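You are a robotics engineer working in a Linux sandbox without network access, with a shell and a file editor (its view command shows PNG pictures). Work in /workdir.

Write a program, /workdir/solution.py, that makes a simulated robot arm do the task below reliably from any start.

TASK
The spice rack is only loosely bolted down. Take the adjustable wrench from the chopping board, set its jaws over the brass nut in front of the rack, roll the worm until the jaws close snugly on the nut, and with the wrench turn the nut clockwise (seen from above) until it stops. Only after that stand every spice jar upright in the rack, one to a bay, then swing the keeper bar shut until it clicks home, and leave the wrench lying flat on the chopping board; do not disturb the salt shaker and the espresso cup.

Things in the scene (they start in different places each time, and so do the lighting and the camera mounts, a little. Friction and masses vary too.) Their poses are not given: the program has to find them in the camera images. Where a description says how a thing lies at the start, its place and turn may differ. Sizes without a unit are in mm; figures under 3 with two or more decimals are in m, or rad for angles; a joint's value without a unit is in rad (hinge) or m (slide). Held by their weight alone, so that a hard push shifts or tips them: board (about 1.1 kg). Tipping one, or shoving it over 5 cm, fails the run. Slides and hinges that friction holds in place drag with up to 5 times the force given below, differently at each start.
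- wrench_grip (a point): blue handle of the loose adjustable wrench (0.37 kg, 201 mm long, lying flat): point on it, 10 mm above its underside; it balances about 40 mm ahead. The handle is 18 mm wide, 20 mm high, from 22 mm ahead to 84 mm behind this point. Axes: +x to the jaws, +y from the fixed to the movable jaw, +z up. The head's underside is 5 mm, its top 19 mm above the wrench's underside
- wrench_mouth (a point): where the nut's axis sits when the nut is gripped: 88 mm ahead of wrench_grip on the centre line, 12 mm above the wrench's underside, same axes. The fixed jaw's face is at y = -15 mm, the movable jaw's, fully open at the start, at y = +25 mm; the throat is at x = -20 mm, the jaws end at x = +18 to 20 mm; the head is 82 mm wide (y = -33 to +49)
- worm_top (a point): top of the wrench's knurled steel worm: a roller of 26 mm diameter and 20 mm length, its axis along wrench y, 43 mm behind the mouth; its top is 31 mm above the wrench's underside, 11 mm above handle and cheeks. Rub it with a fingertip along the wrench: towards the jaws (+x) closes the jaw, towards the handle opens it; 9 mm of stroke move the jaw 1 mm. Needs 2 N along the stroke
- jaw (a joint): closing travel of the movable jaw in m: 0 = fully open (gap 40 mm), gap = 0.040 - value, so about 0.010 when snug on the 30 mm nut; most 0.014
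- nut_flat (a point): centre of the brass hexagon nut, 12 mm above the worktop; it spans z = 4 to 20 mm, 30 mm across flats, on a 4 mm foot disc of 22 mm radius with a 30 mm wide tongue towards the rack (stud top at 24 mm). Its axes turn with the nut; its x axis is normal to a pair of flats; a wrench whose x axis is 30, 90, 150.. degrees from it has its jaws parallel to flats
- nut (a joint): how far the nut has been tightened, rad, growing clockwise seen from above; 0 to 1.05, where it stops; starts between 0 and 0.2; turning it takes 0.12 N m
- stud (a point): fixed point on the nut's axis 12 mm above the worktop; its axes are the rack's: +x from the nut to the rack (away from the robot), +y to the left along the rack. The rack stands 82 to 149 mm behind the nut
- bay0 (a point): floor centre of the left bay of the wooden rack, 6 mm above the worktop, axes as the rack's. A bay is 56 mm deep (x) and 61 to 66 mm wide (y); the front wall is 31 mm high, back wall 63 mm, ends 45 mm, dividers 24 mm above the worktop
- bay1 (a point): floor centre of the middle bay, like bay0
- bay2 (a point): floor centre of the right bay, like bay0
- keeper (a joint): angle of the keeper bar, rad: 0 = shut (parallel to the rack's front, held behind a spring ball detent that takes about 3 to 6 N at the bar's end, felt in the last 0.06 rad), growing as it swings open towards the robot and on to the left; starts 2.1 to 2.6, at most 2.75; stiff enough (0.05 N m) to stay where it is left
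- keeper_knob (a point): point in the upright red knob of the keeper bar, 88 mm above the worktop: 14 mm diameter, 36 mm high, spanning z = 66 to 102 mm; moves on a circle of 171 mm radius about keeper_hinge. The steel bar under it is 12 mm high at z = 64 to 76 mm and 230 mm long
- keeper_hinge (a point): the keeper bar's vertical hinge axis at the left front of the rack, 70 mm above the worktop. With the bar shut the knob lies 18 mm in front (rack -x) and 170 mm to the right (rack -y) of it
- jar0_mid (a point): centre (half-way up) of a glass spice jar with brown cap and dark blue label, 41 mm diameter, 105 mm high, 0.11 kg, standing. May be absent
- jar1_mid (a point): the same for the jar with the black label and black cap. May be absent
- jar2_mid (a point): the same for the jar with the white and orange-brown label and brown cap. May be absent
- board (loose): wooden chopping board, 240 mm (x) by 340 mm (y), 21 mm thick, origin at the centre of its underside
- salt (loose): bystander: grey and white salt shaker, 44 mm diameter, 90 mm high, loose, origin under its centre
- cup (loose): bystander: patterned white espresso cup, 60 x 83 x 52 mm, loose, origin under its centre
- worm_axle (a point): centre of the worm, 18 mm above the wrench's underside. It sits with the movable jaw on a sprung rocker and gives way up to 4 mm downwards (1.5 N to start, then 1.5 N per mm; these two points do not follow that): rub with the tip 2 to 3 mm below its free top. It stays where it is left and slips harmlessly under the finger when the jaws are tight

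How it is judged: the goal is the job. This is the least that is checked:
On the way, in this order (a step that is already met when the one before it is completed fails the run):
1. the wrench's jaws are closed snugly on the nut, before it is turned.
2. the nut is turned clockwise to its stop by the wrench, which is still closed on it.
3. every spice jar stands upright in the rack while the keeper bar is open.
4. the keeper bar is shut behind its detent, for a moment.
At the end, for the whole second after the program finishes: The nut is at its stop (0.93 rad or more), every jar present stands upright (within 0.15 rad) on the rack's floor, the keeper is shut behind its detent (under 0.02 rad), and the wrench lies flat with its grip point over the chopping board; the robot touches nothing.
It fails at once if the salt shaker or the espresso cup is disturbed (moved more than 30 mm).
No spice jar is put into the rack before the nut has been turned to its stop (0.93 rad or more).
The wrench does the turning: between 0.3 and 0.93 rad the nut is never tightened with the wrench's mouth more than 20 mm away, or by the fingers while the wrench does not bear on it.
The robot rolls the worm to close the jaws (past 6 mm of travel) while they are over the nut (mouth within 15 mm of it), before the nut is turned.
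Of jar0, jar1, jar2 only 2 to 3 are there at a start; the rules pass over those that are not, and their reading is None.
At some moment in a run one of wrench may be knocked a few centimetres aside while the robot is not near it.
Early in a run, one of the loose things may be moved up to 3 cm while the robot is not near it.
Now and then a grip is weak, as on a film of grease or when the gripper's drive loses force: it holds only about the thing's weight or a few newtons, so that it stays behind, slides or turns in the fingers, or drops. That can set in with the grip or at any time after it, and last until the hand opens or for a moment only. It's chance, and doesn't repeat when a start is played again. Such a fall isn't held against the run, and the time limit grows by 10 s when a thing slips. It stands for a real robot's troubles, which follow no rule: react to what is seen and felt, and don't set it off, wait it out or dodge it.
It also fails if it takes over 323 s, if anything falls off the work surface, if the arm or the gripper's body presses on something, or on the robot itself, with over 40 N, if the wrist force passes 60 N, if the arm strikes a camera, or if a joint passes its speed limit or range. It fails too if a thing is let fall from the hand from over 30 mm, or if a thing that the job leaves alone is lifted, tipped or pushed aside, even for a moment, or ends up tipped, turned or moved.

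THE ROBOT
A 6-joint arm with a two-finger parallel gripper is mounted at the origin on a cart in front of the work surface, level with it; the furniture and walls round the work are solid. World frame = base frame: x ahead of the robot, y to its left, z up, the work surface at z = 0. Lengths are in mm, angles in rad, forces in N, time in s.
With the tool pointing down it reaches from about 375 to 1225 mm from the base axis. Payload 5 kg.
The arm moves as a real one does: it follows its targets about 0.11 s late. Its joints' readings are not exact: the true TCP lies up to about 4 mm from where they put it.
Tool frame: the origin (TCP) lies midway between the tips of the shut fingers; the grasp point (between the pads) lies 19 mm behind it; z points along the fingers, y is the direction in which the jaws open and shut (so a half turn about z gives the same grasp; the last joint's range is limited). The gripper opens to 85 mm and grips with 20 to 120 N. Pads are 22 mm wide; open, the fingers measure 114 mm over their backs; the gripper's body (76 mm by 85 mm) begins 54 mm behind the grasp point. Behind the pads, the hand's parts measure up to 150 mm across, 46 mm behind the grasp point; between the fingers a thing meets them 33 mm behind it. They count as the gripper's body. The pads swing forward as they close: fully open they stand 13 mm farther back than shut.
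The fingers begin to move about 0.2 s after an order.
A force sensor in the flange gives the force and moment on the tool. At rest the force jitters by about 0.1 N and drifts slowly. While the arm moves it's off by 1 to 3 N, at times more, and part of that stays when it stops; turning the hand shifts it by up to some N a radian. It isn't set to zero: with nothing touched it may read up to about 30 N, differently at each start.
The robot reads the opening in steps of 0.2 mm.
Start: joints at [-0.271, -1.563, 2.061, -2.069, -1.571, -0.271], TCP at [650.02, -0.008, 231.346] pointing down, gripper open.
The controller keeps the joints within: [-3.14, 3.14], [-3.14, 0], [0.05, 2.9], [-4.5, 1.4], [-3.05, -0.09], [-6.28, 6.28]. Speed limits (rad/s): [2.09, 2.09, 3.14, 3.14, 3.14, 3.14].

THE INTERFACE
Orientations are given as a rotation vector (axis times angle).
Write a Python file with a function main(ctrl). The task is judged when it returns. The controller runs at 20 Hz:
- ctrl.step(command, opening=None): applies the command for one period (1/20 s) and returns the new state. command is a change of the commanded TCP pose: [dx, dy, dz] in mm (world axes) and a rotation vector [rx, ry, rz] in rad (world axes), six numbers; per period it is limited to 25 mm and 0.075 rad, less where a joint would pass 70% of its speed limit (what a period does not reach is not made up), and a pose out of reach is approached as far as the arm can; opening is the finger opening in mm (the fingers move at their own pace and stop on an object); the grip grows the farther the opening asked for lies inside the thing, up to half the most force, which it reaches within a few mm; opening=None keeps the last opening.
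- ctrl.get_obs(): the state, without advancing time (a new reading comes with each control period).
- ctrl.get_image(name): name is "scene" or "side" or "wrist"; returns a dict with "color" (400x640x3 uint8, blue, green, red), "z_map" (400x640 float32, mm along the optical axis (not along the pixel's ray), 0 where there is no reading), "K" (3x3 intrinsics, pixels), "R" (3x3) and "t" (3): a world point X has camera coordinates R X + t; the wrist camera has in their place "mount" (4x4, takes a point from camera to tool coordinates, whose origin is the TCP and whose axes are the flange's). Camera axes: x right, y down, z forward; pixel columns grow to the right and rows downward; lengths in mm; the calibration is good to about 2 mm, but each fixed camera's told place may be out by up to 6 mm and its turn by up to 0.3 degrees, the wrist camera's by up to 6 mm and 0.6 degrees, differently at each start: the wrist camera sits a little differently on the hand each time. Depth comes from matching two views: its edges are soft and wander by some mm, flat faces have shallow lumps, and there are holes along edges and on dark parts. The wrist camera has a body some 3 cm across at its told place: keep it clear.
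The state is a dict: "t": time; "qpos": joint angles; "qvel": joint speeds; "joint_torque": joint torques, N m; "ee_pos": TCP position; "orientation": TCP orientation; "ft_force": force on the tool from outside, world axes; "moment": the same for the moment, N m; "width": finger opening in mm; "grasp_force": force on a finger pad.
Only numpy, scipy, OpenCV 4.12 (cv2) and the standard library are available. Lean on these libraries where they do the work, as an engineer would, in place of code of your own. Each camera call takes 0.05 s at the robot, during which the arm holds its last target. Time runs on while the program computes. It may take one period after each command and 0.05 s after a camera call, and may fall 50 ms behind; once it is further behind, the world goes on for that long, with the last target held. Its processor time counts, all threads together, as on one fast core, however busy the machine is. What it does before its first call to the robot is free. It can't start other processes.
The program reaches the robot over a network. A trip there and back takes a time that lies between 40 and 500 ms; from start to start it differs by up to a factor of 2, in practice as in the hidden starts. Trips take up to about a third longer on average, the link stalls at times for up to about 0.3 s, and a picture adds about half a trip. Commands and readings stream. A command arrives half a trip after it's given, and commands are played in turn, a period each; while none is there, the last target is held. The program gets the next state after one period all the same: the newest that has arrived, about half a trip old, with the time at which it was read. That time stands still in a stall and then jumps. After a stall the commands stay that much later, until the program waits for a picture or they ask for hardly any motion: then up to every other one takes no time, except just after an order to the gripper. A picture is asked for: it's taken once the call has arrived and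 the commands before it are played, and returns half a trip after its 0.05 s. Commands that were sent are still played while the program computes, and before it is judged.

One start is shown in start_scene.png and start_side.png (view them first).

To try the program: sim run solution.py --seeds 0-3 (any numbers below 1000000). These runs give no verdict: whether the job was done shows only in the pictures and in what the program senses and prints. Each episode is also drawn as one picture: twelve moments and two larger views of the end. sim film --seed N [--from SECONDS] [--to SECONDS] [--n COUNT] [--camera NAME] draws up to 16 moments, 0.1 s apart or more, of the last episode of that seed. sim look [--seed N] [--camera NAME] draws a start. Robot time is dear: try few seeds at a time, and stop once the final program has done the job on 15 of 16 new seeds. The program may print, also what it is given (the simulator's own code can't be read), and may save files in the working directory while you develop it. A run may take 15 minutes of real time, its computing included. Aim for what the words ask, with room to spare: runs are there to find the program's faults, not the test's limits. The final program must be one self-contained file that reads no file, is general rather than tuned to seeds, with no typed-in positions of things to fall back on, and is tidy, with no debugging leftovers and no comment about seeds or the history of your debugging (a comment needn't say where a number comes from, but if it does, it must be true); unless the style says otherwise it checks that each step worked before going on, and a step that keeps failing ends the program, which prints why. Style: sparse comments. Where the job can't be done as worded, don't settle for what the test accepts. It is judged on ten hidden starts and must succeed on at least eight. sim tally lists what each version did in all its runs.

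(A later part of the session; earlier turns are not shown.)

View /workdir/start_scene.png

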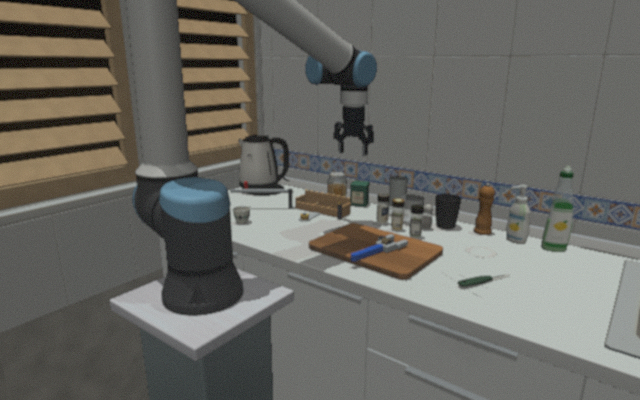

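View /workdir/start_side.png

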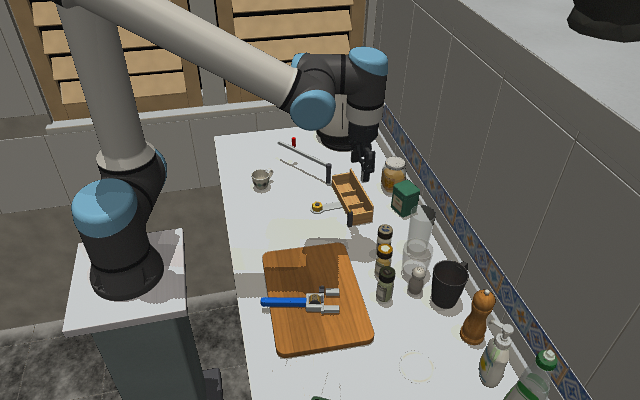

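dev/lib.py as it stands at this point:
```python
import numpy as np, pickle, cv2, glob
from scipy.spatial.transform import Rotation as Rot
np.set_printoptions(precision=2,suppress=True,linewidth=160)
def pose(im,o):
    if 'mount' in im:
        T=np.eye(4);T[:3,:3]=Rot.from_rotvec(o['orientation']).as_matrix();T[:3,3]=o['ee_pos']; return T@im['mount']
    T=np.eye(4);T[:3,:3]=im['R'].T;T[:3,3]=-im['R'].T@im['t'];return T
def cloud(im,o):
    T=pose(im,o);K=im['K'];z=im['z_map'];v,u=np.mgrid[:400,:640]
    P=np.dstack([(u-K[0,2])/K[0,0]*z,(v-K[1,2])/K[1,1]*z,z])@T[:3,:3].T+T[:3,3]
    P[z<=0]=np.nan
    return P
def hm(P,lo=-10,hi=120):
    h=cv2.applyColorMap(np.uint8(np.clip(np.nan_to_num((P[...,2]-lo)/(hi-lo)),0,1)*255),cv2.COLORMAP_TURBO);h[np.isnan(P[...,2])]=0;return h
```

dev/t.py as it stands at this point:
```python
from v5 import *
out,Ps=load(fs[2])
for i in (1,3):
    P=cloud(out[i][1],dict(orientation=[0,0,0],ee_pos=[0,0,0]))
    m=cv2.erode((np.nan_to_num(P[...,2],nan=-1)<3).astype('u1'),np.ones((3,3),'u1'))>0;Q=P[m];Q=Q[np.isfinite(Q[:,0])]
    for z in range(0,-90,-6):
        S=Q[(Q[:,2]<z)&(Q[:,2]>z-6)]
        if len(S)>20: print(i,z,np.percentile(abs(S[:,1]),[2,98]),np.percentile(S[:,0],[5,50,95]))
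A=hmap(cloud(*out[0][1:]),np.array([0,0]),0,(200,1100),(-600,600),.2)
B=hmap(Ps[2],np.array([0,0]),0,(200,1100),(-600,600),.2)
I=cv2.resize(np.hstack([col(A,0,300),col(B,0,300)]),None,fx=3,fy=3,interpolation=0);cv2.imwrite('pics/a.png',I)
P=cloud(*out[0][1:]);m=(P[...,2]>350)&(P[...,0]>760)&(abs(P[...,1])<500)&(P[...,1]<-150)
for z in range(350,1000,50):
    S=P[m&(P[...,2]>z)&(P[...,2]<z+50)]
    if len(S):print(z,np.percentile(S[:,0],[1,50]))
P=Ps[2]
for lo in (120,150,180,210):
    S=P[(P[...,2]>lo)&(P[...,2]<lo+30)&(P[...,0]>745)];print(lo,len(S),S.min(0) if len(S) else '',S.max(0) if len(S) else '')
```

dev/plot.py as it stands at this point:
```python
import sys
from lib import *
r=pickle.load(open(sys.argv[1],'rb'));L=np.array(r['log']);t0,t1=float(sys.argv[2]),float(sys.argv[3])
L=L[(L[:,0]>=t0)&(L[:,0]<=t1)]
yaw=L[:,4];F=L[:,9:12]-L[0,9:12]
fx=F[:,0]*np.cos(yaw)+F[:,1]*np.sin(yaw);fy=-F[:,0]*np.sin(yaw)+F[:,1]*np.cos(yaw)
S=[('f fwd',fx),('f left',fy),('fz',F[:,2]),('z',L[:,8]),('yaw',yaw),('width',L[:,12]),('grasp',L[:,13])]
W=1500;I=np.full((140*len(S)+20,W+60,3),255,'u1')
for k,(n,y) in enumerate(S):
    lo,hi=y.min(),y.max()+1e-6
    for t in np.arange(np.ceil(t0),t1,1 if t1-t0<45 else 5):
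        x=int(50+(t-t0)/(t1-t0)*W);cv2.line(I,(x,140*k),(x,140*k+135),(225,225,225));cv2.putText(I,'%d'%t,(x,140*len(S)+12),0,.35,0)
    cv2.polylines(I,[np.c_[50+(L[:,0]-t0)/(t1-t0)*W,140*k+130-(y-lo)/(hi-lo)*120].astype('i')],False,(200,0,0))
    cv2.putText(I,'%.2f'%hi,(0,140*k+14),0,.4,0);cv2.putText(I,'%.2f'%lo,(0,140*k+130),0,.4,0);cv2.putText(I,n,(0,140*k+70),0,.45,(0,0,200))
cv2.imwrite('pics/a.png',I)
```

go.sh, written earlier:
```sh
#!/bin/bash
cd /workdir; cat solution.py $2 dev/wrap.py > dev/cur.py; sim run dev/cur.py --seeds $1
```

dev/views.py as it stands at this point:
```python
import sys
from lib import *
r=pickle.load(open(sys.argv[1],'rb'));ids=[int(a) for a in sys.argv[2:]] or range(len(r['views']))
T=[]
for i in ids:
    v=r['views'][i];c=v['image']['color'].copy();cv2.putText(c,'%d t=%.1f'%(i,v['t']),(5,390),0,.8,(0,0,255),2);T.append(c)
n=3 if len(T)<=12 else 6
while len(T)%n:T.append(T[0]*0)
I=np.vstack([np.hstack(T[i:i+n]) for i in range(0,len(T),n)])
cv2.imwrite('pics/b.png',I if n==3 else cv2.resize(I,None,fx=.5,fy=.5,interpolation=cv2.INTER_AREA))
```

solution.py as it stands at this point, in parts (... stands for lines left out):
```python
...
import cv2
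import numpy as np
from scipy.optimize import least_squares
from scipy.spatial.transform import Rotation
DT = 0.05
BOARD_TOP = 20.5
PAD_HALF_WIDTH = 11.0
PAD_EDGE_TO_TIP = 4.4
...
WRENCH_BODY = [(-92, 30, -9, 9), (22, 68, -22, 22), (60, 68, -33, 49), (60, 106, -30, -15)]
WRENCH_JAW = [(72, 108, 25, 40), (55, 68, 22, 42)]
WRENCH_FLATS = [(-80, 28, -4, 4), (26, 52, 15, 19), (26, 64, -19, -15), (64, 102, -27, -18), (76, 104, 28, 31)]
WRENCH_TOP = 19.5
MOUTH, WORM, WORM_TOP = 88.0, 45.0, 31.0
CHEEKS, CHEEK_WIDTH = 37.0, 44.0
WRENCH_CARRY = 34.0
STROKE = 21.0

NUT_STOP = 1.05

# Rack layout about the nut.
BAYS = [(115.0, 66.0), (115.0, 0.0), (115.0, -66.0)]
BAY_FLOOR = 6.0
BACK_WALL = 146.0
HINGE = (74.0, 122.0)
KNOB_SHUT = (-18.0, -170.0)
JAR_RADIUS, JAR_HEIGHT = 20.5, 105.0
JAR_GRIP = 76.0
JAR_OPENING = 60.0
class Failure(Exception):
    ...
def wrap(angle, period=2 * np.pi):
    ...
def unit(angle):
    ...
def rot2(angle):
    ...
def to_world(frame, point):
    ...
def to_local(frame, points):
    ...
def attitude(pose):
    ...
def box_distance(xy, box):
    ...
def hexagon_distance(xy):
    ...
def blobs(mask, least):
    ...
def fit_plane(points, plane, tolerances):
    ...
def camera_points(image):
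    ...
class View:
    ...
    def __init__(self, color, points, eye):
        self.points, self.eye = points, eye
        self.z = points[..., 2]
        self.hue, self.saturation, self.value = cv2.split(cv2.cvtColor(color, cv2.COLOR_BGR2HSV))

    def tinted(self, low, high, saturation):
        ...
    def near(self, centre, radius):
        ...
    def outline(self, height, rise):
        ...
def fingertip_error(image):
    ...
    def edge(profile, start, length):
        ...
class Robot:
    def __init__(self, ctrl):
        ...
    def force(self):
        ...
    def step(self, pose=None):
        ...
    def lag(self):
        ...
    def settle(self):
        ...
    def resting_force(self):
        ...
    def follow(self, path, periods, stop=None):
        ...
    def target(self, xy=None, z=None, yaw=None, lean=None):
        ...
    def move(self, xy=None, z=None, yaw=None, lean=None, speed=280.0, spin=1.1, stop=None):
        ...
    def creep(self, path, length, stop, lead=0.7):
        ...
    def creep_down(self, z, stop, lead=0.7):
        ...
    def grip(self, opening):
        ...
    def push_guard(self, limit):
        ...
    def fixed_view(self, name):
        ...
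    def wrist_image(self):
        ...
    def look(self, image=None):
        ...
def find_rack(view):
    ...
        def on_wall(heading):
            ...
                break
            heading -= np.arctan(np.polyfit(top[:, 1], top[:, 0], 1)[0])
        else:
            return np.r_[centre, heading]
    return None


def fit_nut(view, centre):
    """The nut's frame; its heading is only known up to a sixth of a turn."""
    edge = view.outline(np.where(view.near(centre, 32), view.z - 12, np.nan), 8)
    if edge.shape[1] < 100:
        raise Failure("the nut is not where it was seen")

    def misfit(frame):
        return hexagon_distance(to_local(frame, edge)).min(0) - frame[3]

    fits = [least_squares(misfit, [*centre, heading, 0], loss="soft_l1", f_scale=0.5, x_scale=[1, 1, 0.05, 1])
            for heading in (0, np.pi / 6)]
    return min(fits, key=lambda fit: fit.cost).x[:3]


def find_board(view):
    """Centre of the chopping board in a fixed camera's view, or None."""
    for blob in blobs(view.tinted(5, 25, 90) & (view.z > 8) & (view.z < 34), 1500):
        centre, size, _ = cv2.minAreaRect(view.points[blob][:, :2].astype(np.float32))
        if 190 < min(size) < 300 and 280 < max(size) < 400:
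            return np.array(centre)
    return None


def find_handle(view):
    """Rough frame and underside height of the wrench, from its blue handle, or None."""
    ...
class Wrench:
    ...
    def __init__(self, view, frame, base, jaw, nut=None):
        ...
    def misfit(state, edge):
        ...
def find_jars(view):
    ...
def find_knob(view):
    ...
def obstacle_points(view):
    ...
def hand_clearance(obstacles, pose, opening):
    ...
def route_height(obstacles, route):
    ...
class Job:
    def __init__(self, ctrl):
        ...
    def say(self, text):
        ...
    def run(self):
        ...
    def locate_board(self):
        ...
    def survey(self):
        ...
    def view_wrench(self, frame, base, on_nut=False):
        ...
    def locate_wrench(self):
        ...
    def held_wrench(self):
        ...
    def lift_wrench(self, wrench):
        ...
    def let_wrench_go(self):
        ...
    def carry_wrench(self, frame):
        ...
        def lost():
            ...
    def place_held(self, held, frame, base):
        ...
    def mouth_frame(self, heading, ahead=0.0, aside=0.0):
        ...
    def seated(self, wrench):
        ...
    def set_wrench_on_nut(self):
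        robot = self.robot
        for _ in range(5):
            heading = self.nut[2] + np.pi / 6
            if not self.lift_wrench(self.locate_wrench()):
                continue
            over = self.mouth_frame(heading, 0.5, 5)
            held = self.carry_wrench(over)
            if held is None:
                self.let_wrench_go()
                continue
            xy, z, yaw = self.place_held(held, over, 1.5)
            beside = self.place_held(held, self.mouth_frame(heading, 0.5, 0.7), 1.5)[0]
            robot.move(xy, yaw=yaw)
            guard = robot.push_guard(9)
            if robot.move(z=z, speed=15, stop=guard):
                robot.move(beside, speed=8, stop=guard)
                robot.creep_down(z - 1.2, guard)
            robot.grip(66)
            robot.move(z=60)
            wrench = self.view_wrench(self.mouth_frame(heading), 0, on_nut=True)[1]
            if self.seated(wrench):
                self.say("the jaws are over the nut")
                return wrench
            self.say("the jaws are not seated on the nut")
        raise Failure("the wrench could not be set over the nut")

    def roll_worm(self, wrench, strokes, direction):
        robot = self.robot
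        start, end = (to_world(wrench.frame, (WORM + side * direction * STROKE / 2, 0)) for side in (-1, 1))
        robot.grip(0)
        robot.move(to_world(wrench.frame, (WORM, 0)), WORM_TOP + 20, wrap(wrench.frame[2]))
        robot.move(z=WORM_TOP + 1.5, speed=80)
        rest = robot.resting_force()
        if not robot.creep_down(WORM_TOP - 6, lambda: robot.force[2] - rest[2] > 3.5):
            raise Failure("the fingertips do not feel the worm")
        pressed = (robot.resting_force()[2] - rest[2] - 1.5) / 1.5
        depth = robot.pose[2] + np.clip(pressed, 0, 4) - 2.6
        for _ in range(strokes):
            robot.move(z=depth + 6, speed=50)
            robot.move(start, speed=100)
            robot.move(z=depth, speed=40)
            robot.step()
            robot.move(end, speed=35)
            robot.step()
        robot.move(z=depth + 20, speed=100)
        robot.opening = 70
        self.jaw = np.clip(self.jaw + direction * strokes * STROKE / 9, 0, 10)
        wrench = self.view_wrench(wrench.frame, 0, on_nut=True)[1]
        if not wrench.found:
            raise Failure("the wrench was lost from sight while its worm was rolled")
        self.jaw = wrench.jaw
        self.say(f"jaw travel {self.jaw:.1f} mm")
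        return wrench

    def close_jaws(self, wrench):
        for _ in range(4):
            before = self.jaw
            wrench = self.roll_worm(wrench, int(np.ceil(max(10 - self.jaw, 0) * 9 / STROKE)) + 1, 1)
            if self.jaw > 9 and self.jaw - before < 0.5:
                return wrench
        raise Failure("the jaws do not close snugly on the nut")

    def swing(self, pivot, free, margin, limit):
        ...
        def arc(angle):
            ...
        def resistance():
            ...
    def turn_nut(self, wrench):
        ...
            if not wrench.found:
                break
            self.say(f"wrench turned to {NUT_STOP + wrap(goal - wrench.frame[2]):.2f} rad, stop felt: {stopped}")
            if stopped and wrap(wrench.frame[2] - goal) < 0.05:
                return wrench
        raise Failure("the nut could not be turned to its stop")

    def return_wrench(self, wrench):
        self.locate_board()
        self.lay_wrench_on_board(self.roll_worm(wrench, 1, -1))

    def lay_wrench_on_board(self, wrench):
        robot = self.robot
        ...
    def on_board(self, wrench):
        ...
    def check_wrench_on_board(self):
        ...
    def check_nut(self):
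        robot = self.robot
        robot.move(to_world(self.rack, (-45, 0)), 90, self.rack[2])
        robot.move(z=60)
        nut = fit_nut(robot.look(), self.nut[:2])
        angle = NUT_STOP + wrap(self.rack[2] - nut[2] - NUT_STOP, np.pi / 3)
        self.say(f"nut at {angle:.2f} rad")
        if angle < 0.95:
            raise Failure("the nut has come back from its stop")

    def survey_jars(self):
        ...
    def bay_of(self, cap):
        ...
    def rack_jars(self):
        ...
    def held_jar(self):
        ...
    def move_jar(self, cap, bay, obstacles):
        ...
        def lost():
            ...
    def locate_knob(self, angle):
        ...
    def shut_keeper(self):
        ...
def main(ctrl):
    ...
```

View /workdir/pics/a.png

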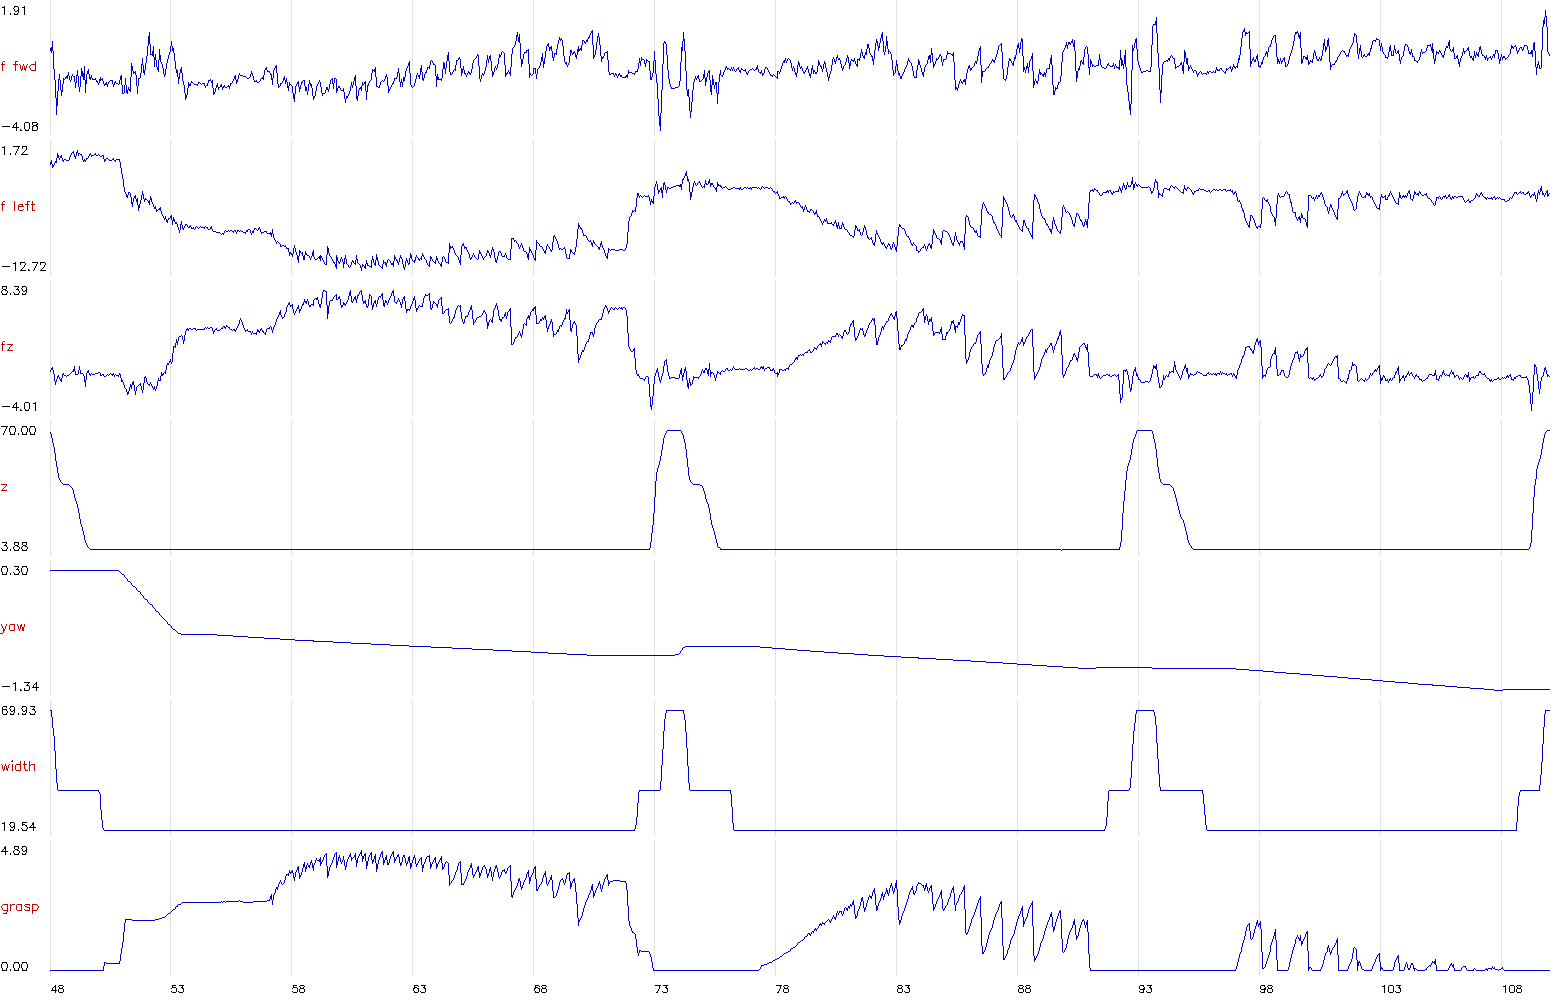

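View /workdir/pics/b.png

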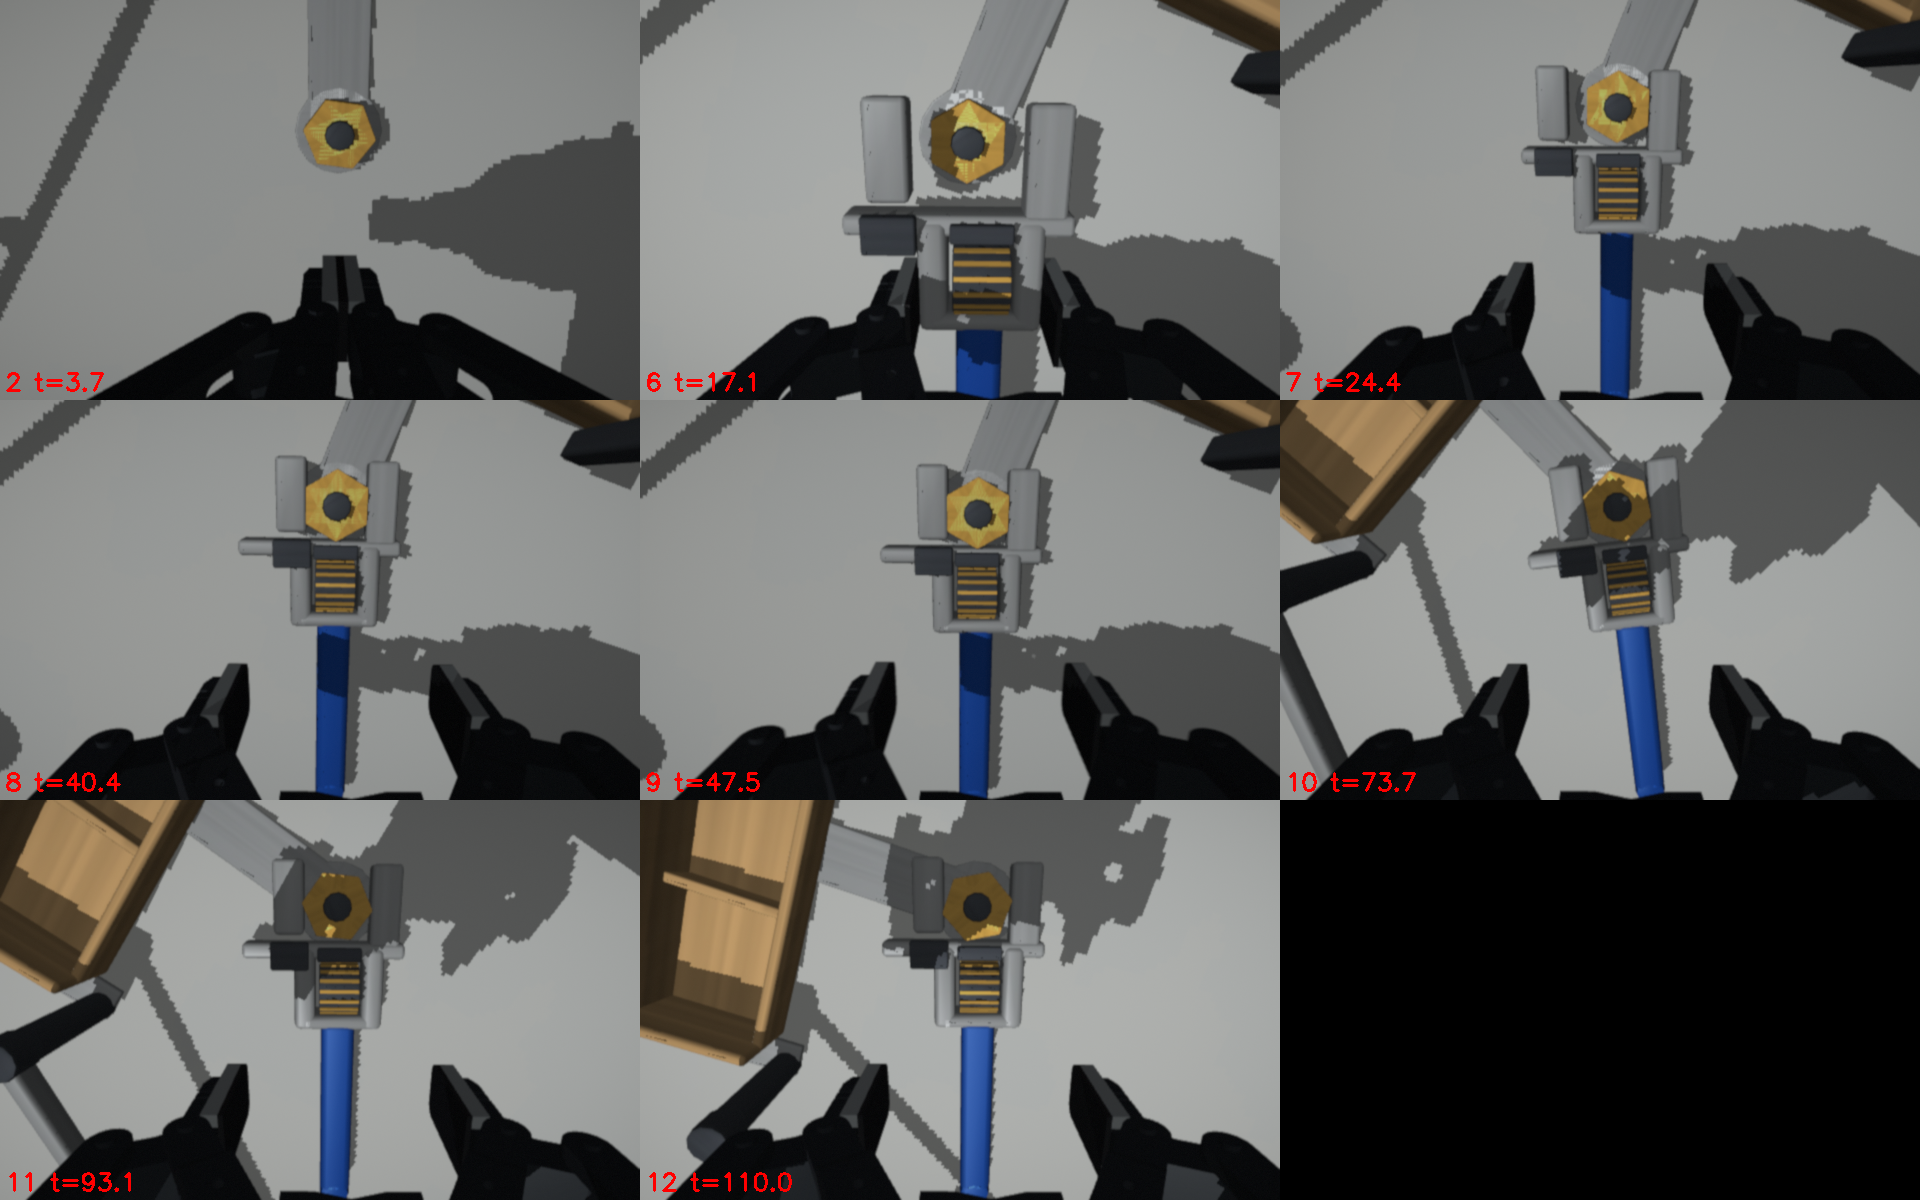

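```bash
cd /workdir; python3 - <<'E'
s=open('solution.py').read()
a=s.index("def fit_nut");b=s.index("def find_board")
s=s[:a]+'''def fit_nut(view, centre):
    """The nut's frame, from its brass outline; the heading is only known up to a sixth of a turn."""
    blue, _, red = cv2.split(view.color.astype(np.float32))
    warmth = (red - blue) / (red + blue + 1)
    around = view.near(centre, 27)
    steel, brass = np.percentile(warmth[around], [20, 85]) if around.sum() > 500 else (0, 0)
    if brass - steel < 0.1:
        raise Failure("the nut is not where it was seen")
    seen = view.outline(np.where(around & ~view.near(centre, 11), warmth - (steel + brass) / 2, np.nan), 0)[0]
    edge = np.stack([seen + (view.eye - seen) * (z - seen[:, 2:]) / (view.eye[2] - seen[:, 2:]) for z in (4, 12, 20)])

    def misfit(frame):
        return hexagon_distance(to_local(frame, edge)).min(0) - frame[3]

    fits = [least_squares(misfit, [*centre, heading, 0], loss="cauchy", f_scale=0.5, x_scale=[1, 1, 0.05, 1])
            for heading in (0, np.pi / 6)]
    return min(fits, key=lambda fit: fit.cost).x[:3]


'''+s[b:]
s=s.replace("self.points, self.eye = points, eye","self.color, self.points, self.eye = color, points, eye")
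open('solution.py','w').write(s)
E
cat > dev/rp.py <<'E'
import sys; sys.path.insert(0,'/workdir')
from lib import *
import solution as S
def view(v):
    r=S.Robot.__new__(S.Robot);r.pose=v['pose'].copy();r.worktop=v['worktop'];r.mount_error=v['err'];r.state=v['state'];r.turn=S.attitude(r.pose)
    return r.look(v['image'])
E
cat > dev/t.py <<'E'
from rp import *
np.set_printoptions(precision=3)
r=pickle.load(open('data/r_19479333.pkl','rb'));V=r['views']
rack=S.find_rack(view(V[0]));print(rack)
for i in (1,2,6,7,8,9,10,11,12):
    n=S.fit_nut(view(V[i]),[557.9,124.4]);print(i,n,(rack[2]-n[2]+.1)%(np.pi/3)-.1, V[i]['err'],V[i]['worktop'])
E
python3 dev/t.py; python3 dev/plot.py data/r_19479333.pkl 8 42
```

View /workdir/pics/a.png

```text
[558.202 125.168  -0.09 ]
1 [557.548 124.182  -0.23 ] 0.1403368616823914 [-5.069  0.504 -0.267] 2.265651893191332
2 [557.604 124.133  -0.23 ] 0.13987172510731666 [-5.113  0.509 -0.175] 1.6716148901659431
6 [557.948 123.954  -0.232] 0.1423184585387231 [-5.113  0.509 -0.175] 1.5527696916812403
7 [557.615 123.876  -0.23 ] 0.1396715905099829 [-5.113  0.509 -0.175] 1.8217404891875222
8 [557.559 124.022  -0.231] 0.1410921982854405 [-5.113  0.509 -0.175] 1.7366485609574258
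9 [557.584 124.04   -0.232] 0.14162026169205072 [-5.113  0.509 -0.175] 1.723972021925755
10 [557.644 124.322   0.94 ] 0.017071625361640946 [-5.113  0.509 -0.175] 1.7233861031001048
11 [557.693 124.427   0.946] 0.011386609225971983 [-5.113  0.509 -0.175] 1.7863884370876628
12 [557.631 124.631   0.95 ] 0.00732214737280798 [-5.113  0.509 -0.175] 1.783187642693504
```

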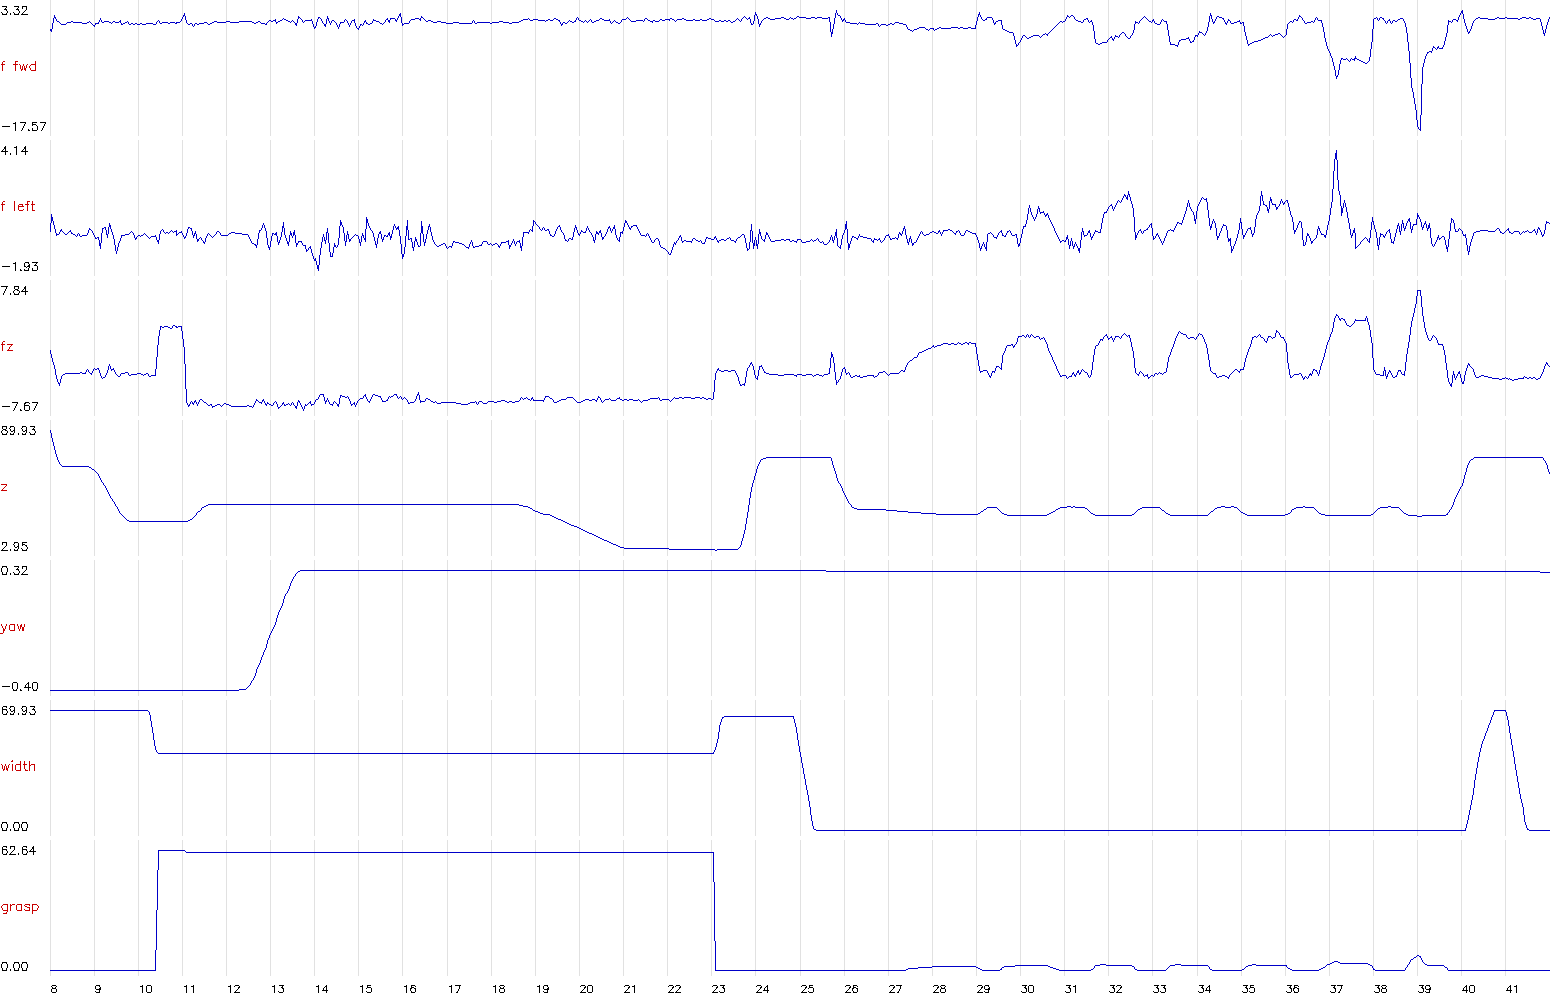

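```bash
cd /workdir; python3 - <<'E'
s=open('solution.py').read()
def rep(a,b):
    global s
    assert s.count(a)==1,(s.count(a),a);s=s.replace(a,b)
rep("STROKE = 21.0","STROKE = 20.0")
rep("self.mouth_frame(heading, 0.5, 0.7), 1.5)","self.mouth_frame(heading, -1.5, 0.7), 1.5)")
rep("(WORM + side * direction * STROKE / 2, 0))","(WORM + direction * (1.5 + side * STROKE / 2), 0))")
rep("if self.jaw > 9 and self.jaw - before < 0.5:","if self.jaw > 10.2 or (self.jaw > 9.3 and self.jaw - before < 0.4):")
a=s.index("    def swing");b=s.index("    def return_wrench")
s=s[:a]+'''    def swing(self, pivot, free, margin, limit, lead):
        """Push what lies between the fingers round a pivot: `free` rad briskly, then by feel to its stop."""
        robot = self.robot
        sense = np.sign(margin)
        radius = np.linalg.norm(robot.pose[:2] - pivot)

        def arc(angle):
            # Rising a little keeps the pads' friction from pressing the thing down.
            start = robot.pose
            return lambda share: np.r_[pivot + rot2(angle * share) @ (start[:2] - pivot),
                                       start[2:] + share * np.array([abs(angle), angle, 0])]

        def resistance():
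            outward = (robot.pose[:2] - pivot) / radius
            return sense * (robot.force - rest)[:2] @ [outward[1], -outward[0]]

        rest = robot.resting_force()
        if sense * free > 0:
            if not robot.follow(arc(free), abs(free) * radius / 40 / DT, lambda: resistance() > 22):
                return False
            rest = robot.resting_force()
        stopped = robot.creep(arc(margin), abs(margin) * radius, lambda: resistance() > limit, lead)
        robot.follow(arc(-sense * lead / radius), 3)
        return stopped

    def nut_angle(self, view, expected):
        nut = fit_nut(view, self.nut[:2])
        angle = expected + wrap(self.rack[2] - nut[2] - expected, np.pi / 3)
        self.nut[2] = self.rack[2] - angle
        return angle

    def turn_nut(self, wrench):
        robot = self.robot
        angle = self.rack[2] - self.nut[2]
        for _ in range(4):
            robot.opening = 36
            robot.move(to_world(wrench.frame, (-40, 0)), 40, wrap(wrench.frame[2]))
            robot.grip(36)
            robot.move(z=4, speed=60, stop=robot.push_guard(12))
            robot.settle()
            robot.grip(19.5)
            # The jaws ride over the nut's corners a few newtons past the stop.
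            left = NUT_STOP - angle
            stopped = self.swing(self.nut[:2], 0.03 - left if left > 0.1 else 0, -0.17, 3 if left > 0.1 else 8, 1.8)
            robot.grip(36)
            turned = wrench.frame[2] - robot.pose[3]
            frame = self.mouth_frame(robot.pose[3], -3)
            robot.move(z=50)
            robot.opening = 70
            view, wrench = self.view_wrench(frame, 0, on_nut=True)
            if not wrench.found:
                raise Failure("the wrench was lost from sight while the nut was turned")
            angle, self.jaw = self.nut_angle(view, angle + turned - 0.1), wrench.jaw
            self.say(f"nut turned to {angle:.2f} rad, stop felt: {stopped}")
            if angle > NUT_STOP - 0.025:
                return wrench
            if self.jaw < 9.8:
                wrench = self.close_jaws(wrench)
        raise Failure("the nut could not be turned to its stop")

'''+s[b:]
rep('''        nut = fit_nut(robot.look(), self.nut[:2])
        angle = NUT_STOP + wrap(self.rack[2] - nut[2] - NUT_STOP, np.pi / 3)
''','''        angle = self.nut_angle(robot.look(), NUT_STOP)
''')
rep("0.16, 15)","0.16, 15, 0.9)")
open('solution.py','w').write(s)
E
time dev/go.sh 2-4
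```

```text
seed 2: stopped at 169.52 s: the program stopped with an error, or used up its computing time (169.52 s, 0.7 s of it while the program computed)
  peaks (forces smoothed over 0.04 s; joint_speed as a share of its limit): {'wrist_N': 23.89, 'joint_speed': 0.35}
  printed:
    Traceback (most recent call last):
      File "/workdir/dev/cur.py", line 949, in main
        _pk.dump(_rec,open(name,'wb'));print(name)
        ~~~~~~~~^^^^^^^^^^^^^^^^^^^^^^
    OSError: [Errno 27] File too large
       3.9 s  nut at [557.6 124.2], tightened 0.14 rad
          W 4 True [ 4.30106e+02 -2.42500e+02 -4.08000e-01] d [ 0.4 -0.2] jaw 0.1 base 21.2 tilt 0.007 match 0.92 
          W 5 True [ 4.29983e+02 -2.42386e+02 -4.08000e-01] d [-0.2  0.1] jaw -0.0 base 33.4 tilt 0.014 match 0.90 
          W 6 True [4.73743e+02 9.36240e+01 2.93000e-01] d [-0.6  0. ] jaw -0.1 base 28.1 tilt 0.043 match 0.84 
      17.5 s  the wrench has slipped
          W 8 True [4.75217e+02 9.35800e+01 2.95000e-01] d [ 0.4 -0.5] jaw 0.8 base 0.1 tilt 0.008 match 0.77 
          W 9 True [4.74556e+02 9.45550e+01 2.83000e-01] d [-0.3  1.1] jaw 0.3 base 33.1 tilt 0.014 match 0.88 
          W 10 True [4.74019e+02 9.33710e+01 2.97000e-01] d [-0.4 -0.3] jaw 0.1 base 33.1 tilt 0.014 match 0.87 
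          W 11 True [4.7463e+02 9.9101e+01 2.8700e-01] d [1.4 0. ] jaw 0.7 base 0.1 tilt 0.008 match 0.91 [-1.4  0.6]
      40.3 s  the jaws are over the nut
          W 12 True [4.7669e+02 9.9402e+01 3.0000e-01] d [ 2.1 -0.3] jaw 10.9 base 0.2 tilt 0.011 match 0.90 [-3.4 -0.2]
      56.1 s  jaw travel 10.9 mm
          W 13 True [489.068 174.268  -0.625] d [ 0.2 -2.2] jaw 11.0 base 0.1 tilt 0.009 match 0.91 [-3.1 -0.5]
      67.5 s  nut turned to 1.06 rad, stop felt: True
          W 14 True [488.964 174.271  -0.621] d [-0.1 -0.1] jaw 10.8 base 0.0 tilt 0.008 match 0.90 [-3.1 -0.9]
      74.6 s  jaw travel 10.8 mm
          W 15 True [489.327 175.522  -0.637] d [-0.4  1.2] jaw 10.5 base 33.2 tilt 0.017 match 0.85 
          W 16 True [ 482.413 -273.436   -0.634] d [-0.4  1.1] jaw 10.3 base 33.2 tilt 0.018 match 0.88 
          W 17 True [ 482.063 -273.999   -0.629] d [-0.3  0.4] jaw 10.6 base 21.1 tilt 0.009 match 0.92 
      89.0 s  the wrench lies on the board
      91.6 s  nut at 1.07 rad
      95.5 s  0 of 2 jars in the rack
     115.2 s  1 of 2 jars in the rack
     134.8 s  2 of 2 jars in the rack
     138.9 s  keeper at 2.159 rad, radius 169.7
     164.3 s  keeper at -0.014 rad, radius 169.4
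          W 36 True [ 487.971 -278.481   -0.618] d [0.5 0.2] jaw 10.3 base 21.1 tilt 0.009 match 0.90 
     169.5 s  done
seed 3: stopped at 164.67 s: the program stopped with an error, or used up its computing time (164.67 s, 0.53 s of it while the program computed)
  peaks (forces smoothed over 0.04 s; joint_speed as a share of its limit): {'wrist_N': 21.86, 'joint_speed': 0.51}
  printed:
    Traceback (most recent call last):
      File "/workdir/dev/cur.py", line 949, in main
        _pk.dump(_rec,open(name,'wb'));print(name)
        ~~~~~~~~^^^^^^^^^^^^^^^^^^^^^^
    OSError: [Errno 27] File too large
       4.3 s  nut at [531.6 116.6], tightened 0.16 rad
          W 4 True [ 509.542 -215.338    1.265] d [ 0.4 -0.1] jaw 0.0 base 21.2 tilt 0.009 match 0.91 
          W 5 True [ 509.46  -215.258    1.268] d [0.1 0.1] jaw 0.5 base 33.3 tilt 0.015 match 0.89 
          W 6 True [4.51278e+02 7.95130e+01 3.85000e-01] d [0.1 0.4] jaw 0.4 base 33.3 tilt 0.019 match 0.88 
          W 7 True [4.51551e+02 8.35840e+01 3.75000e-01] d [ 1.4 -0.9] jaw -0.1 base 0.2 tilt 0.008 match 0.90 [-1.4  1.4]
      25.5 s  the jaws are over the nut
          W 8 True [4.53071e+02 8.49140e+01 3.86000e-01] d [1.9 0.7] jaw 10.9 base 0.2 tilt 0.008 match 0.90 [-3.3 -0.2]
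      42.1 s  jaw travel 10.9 mm
          W 9 True [457.673 159.187  -0.518] d [-0.2 -4.6] jaw 10.7 base 0.2 tilt 0.008 match 0.90 [-2.7 -0.4]
      54.8 s  nut turned to 1.05 rad, stop felt: True
          W 10 True [441.951 168.156  -0.522] d [-18.1   0. ] jaw 9.8 base 0.1 tilt 0.011 match 0.93 [15.4  0.1]
      62.4 s  jaw travel 9.8 mm
          W 11 True [441.515 168.254  -0.521] d [-0.4 -0.1] jaw 10.1 base 33.2 tilt 0.017 match 0.88 
          W 12 True [ 492.714 -234.632   -0.517] d [-0.4 -0.1] jaw 10.1 base 33.1 tilt 0.018 match 0.89 
          W 13 True [ 492.813 -234.555   -0.523] d [-0.3  0. ] jaw 10.0 base 21.2 tilt 0.009 match 0.92 
      78.0 s  the wrench lies on the board
      80.6 s  nut at 1.06 rad
      84.9 s  0 of 2 jars in the rack
     106.5 s  1 of 2 jars in the rack
     127.3 s  2 of 2 jars in the rack
     131.8 s  keeper at 2.125 rad, radius 168.9
     158.5 s  keeper at -0.011 rad, radius 170.3
          W 32 True [ 4.81230e+02 -2.38491e+02 -4.28000e-01] d [0.4 0.1] jaw 10.3 base 21.2 tilt 0.009 match 0.91 
     164.6 s  done
seed 4: stopped at 180.61 s: the program stopped with an error, or used up its computing time (180.61 s, 0.3 s of it while the program computed)
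  peaks (forces smoothed over 0.04 s; joint_speed as a share of its limit): {'wrist_N': 23.96, 'joint_speed': 0.47}
  printed:
    Traceback (most recent call last):
      File "/workdir/dev/cur.py", line 949, in main
        _pk.dump(_rec,open(name,'wb'));print(name)
        ~~~~~~~~^^^^^^^^^^^^^^^^^^^^^^
    OSError: [Errno 27] File too large
       4.2 s  nut at [570.4 141.2], tightened 0.19 rad
          W 4 True [ 453.221 -209.542    0.983] d [ 0.5 -0.1] jaw -0.1 base 21.3 tilt 0.010 match 0.91 
          W 5 True [ 453.598 -209.784    0.992] d [ 0.  -0.4] jaw 0.2 base 33.2 tilt 0.015 match 0.89 
          W 6 True [4.86038e+02 1.13855e+02 2.62000e-01] d [-0.  -0.7] jaw 0.0 base 33.1 tilt 0.020 match 0.86 
          W 7 True [4.86445e+02 1.19879e+02 2.43000e-01] d [1.4 0.1] jaw 0.2 base 0.2 tilt 0.009 match 0.90 [-1.4  0.6]
      24.9 s  the jaws are over the nut
          W 8 True [4.88276e+02 1.20192e+02 2.52000e-01] d [ 1.9 -0.1] jaw 10.7 base 0.1 tilt 0.009 match 0.90 [-3.2 -0.1]
      41.2 s  jaw travel 10.7 mm
          W 9 True [501.543 190.837  -0.618] d [ 0.2 -2. ] jaw 10.5 base 0.1 tilt 0.009 match 0.90 [-3.1 -0.5]
      52.7 s  nut turned to 1.05 rad, stop felt: True
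          W 10 True [501.069 190.296  -0.611] d [-0.1 -0.7] jaw 10.1 base 0.1 tilt 0.009 match 0.90 [-3.1 -0.4]
      59.7 s  jaw travel 10.1 mm
          W 11 True [500.895 190.192  -0.606] d [-0.1 -0.2] jaw 10.1 base 33.2 tilt 0.019 match 0.88 
          W 12 True [ 457.547 -218.532   -0.612] d [-0.  -0.2] jaw 9.9 base 33.4 tilt 0.017 match 0.89 
          W 13 True [ 457.838 -218.156   -0.616] d [0.  0.3] jaw 9.9 base 21.3 tilt 0.009 match 0.90 
      74.7 s  the wrench lies on the board
      77.4 s  nut at 1.05 rad
      81.4 s  0 of 3 jars in the rack
     102.8 s  1 of 3 jars in the rack
     122.6 s  2 of 3 jars in the rack
     143.6 s  3 of 3 jars in the rack
     148.0 s  keeper at 2.293 rad, radius 168.1
     175.0 s  keeper at -0.010 rad, radius 170.7
          W 37 True [ 457.857 -218.155   -0.616] d [0.6 0.1] jaw 9.9 base 21.2 tilt 0.009 match 0.92 
     180.5 s  done
seed 2 drawn, picture: /workdir/pics/film_10_2.png
seed 3 drawn, picture: /workdir/pics/film_10_3.png
seed 4 drawn, picture: /workdir/pics/film_10_4.png
3 run

real	6m12.092s
user	0m0.095s
sys	0m0.012s
```

View /workdir/pics/film_10_4.png

```bash
cd /workdir; ls -la data; df -h . | tail -1; cat > dev/t.py <<'E'
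from lib import *
for f in sorted(glob.glob('data/s_*'))[:2]:
  out,log=pickle.load(open(f,'rb'))
  for k in (0,):
    P=cloud(*out[k][1:]);print(pose(*out[k][1:])[:3,3]);print(P[20:200:12,600]);print(P[10,440:640:15])
E
python3 dev/t.py | head -34
```

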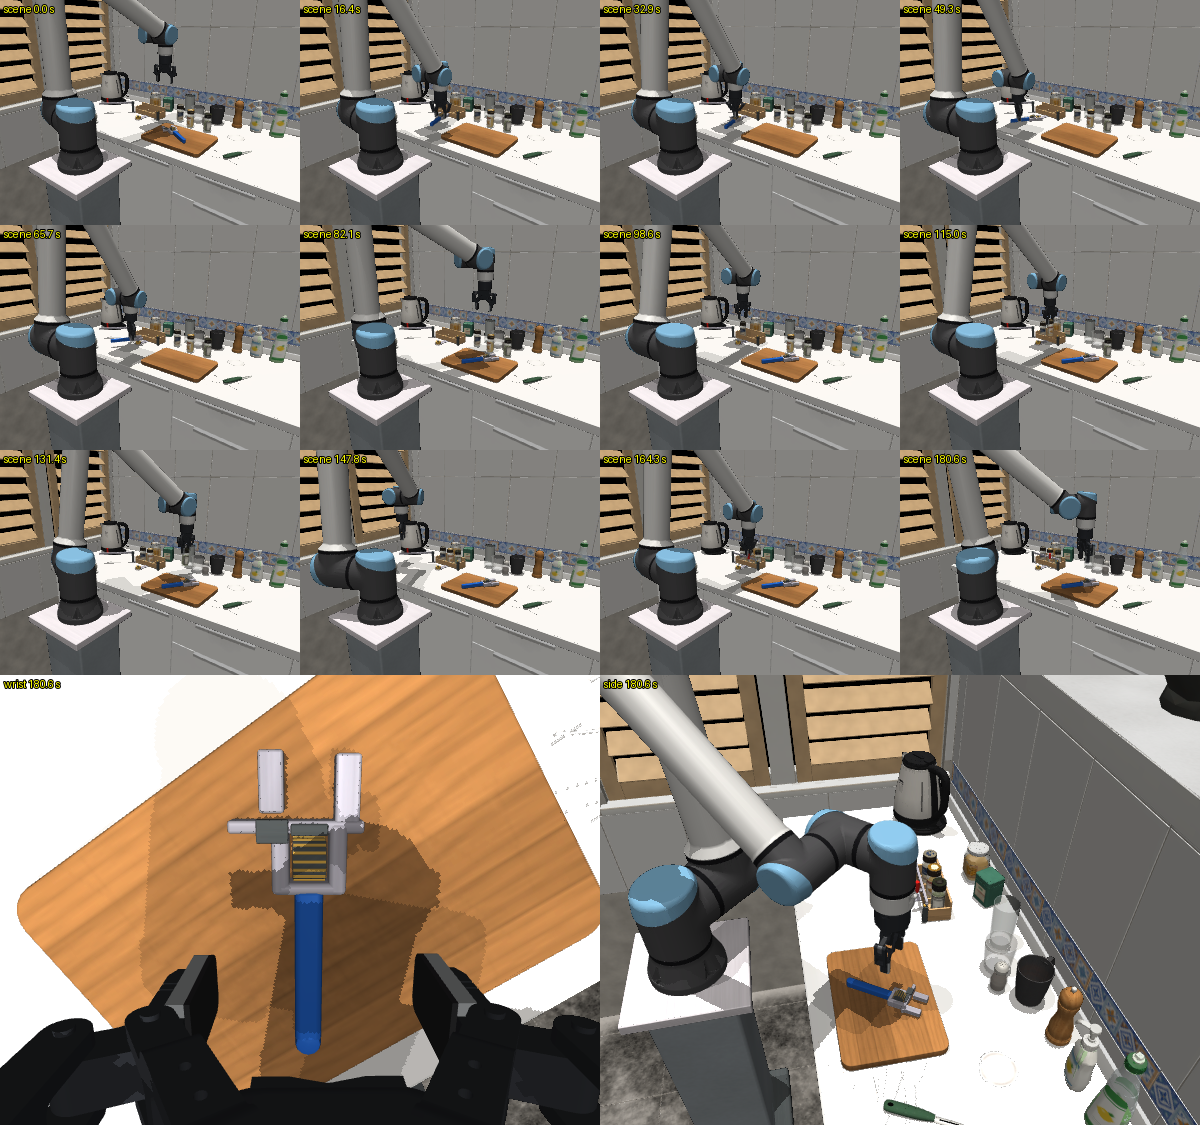

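```text
total 297644
drwxr-xr-x 2 agent agent     4096 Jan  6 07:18 .
drwxr-xr-x 5 agent agent     4096 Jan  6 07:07 ..
-rw-r--r-- 1 agent agent 16291054 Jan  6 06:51 probe_18300606.pkl
-rw-r--r-- 1 agent agent  1792616 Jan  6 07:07 r_19231256.pkl
-rw-r--r-- 1 agent agent 27422612 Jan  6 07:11 r_19479333.pkl
-rw-r--r-- 1 agent agent 67108864 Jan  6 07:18 r_19900124.pkl
-rw-r--r-- 1 agent agent 67108864 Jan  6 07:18 r_19914362.pkl
-rw-r--r-- 1 agent agent 67108864 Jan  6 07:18 r_19930451.pkl
-rw-r--r-- 1 agent agent 14483134 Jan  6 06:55 s_401_219.pkl
-rw-r--r-- 1 agent agent 14481463 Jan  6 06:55 s_407_205.pkl
-rw-r--r-- 1 agent agent 14479792 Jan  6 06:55 s_430_236.pkl
-rw-r--r-- 1 agent agent 14482577 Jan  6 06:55 s_499_256.pkl
/dev/vda        252G  2.2G   80G   3% /
[  307.14 -1030.59  1029.24]
[[ 747.65 -554.36  827.03]
 [ 751.44 -556.42  813.63]
 [ 736.17 -578.72  809.67]
 [ 715.55 -606.21  809.28]
 [ 697.13 -630.92  808.65]
 [ 677.11 -656.77  809.87]
 [ 660.31 -678.89  810.07]
 [ 646.12 -698.01  809.43]
 [ 635.88 -712.95  806.8 ]
 [ 636.52 -717.28  796.99]
 [ 638.02 -720.87  786.41]
 [ 636.69 -727.18  777.8 ]
 [    nan     nan     nan]
 [ 905.64 -498.22  537.23]
 [ 905.07 -508.19  519.75]]
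[[ 634.73 -381.28  793.47]
 [ 634.28 -424.95  807.37]
 [ 647.44 -440.15  811.  ]
 [ 668.68 -440.91  809.32]
 [ 685.34 -449.15  810.42]
 [ 701.92 -457.09  811.45]
 [ 719.58 -463.22  811.79]
 [ 736.32 -470.37  812.55]
 [ 722.53 -515.16  828.01]
 [ 725.44 -536.37  834.48]
 [ 737.22 -546.    836.47]
 [ 746.26 -558.09  839.49]
 [ 764.59 -559.91  838.41]
 [    nan     nan     nan]]
[  313.02 -1035.73  1020.03]
[[ 732.43 -561.34  819.74]
 [ 723.12 -577.84  813.2 ]
 [ 698.43 -611.06  815.22]
```

```bash
cd /workdir; rm data/r_199*.pkl data/r_19231256.pkl; python3 - <<'E'
s=open('dev/wrap.py').read()
s=s.replace("_pk.dump(_rec,open(name,'wb'));print(name)","""
    for v in _rec['views']:
        im=v['image']=dict(v['image']);im['color']=cv2.imencode('.png',im['color'])[1];im['z_map']=cv2.imencode('.png',np.uint16(np.clip(im['z_map']*20,0,65535)))[1]
    _rec['img']=_rec['img'][:2]
    _pk.dump(_rec,open(name,'wb'));print(name)""")
open('dev/wrap.py','w').write(s)
s=open('dev/lib.py').read()
s+='''
def rec(f):
    r=pickle.load(open(f,'rb'))
    for v in r['views']:
        im=v['image']
        if im['color'].ndim<3: im['color']=cv2.imdecode(im['color'],1);im['z_map']=cv2.imdecode(im['z_map'],-1).astype('f')/20
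    return r
'''
open('dev/lib.py','w').write(s)
s=open('dev/views.py').read().replace("pickle.load(open(sys.argv[1],'rb'))","rec(sys.argv[1])");open('dev/views.py','w').write(s)
E
cat > dev/x_topple.py <<'E'

def _run(self):
    r=self.robot
    self.survey()
    jars,obs=self.survey_jars();print(np.round(jars,1))
    jars.sort(key=lambda c:-c[1])
    for k,cap in enumerate(jars):
        r.opening=60;r.move(z=200);r.move(cap[:2],140,np.pi/2,0);r.move(z=66,speed=80);r.settle()
        if k==0:
            for op in (42,41,40.5,40,39.5,39,38,37): print(op,r.grip(op),r.state['grasp_force'])
        print('w',r.grip(37));r.move(z=190)
        spot=to_world(self.rack,([-130,-65,0][k],-120))
        sg=1 if k!=1 else -1
        r.move(spot,lean=sg*0.8);r.move(z=66,speed=80);r.settle();print('lag',r.lag(),r.state['qpos'])
        r.grip(56);r.move(z=200);r.move(lean=0)
    r.opening=85
    for yaw in (0,np.pi/2):
      for x in (-130,-65,0):
        r.move(to_world(self.rack,(x,-120))-60*unit(yaw),120,yaw);r.look()
    self.survey_jars()
Job.run=_run
E
time dev/go.sh 4 dev/x_topple.py
```

```text
seed 4: ran (62.38 s, 0.33 s of it while the program computed)
  peaks (forces smoothed over 0.04 s; joint_speed as a share of its limit): {'wrist_N': 6.48, 'joint_speed': 0.38}
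  printed:
       4.2 s  nut at [570.4 141.2], tightened 0.19 rad
    [[ 656.4 -182.3  105.4]
     [ 693.4  -73.1  105.3]
     [ 653.2 -290.7  105.5]]
    42 41.958000000000006 0.0
    41 41.07 0.16041344963014126
    40.5 41.07 0.16034485772252083
    40 40.626000000000005 5.284792855381966
    39.5 40.182 26.878491287789075
    39 39.738 40.261371061205864
    38 39.516000000000005 60.58171525597572
    37 39.516000000000005 60.5815789103508
    w 39.516000000000005
    lag [ 0.06659531 -0.00758244  0.06307866] [ 0.14838854 -1.45265566  2.52918064 -2.49610223 -2.35944633 -1.35943961]
    w 39.516000000000005
    lag [ 0.06965194 -0.03226451  0.01485716] [-0.68601663 -1.48047037  2.40811799 -1.92030563 -0.9823989  -2.43648844]
    w 39.516000000000005
    lag [ 0.06756995 -0.01124691  0.0767165 ] [ 0.09748582 -1.2944174   2.32528948 -2.50162906 -2.3658221  -1.43133803]
      60.5 s  done
    /workdir/data/r_20226275.pkl
seed 4 drawn, picture: /workdir/pics/film_11_4.png
1 run

real	2m13.362s
user	0m0.041s
sys	0m0.017s
```

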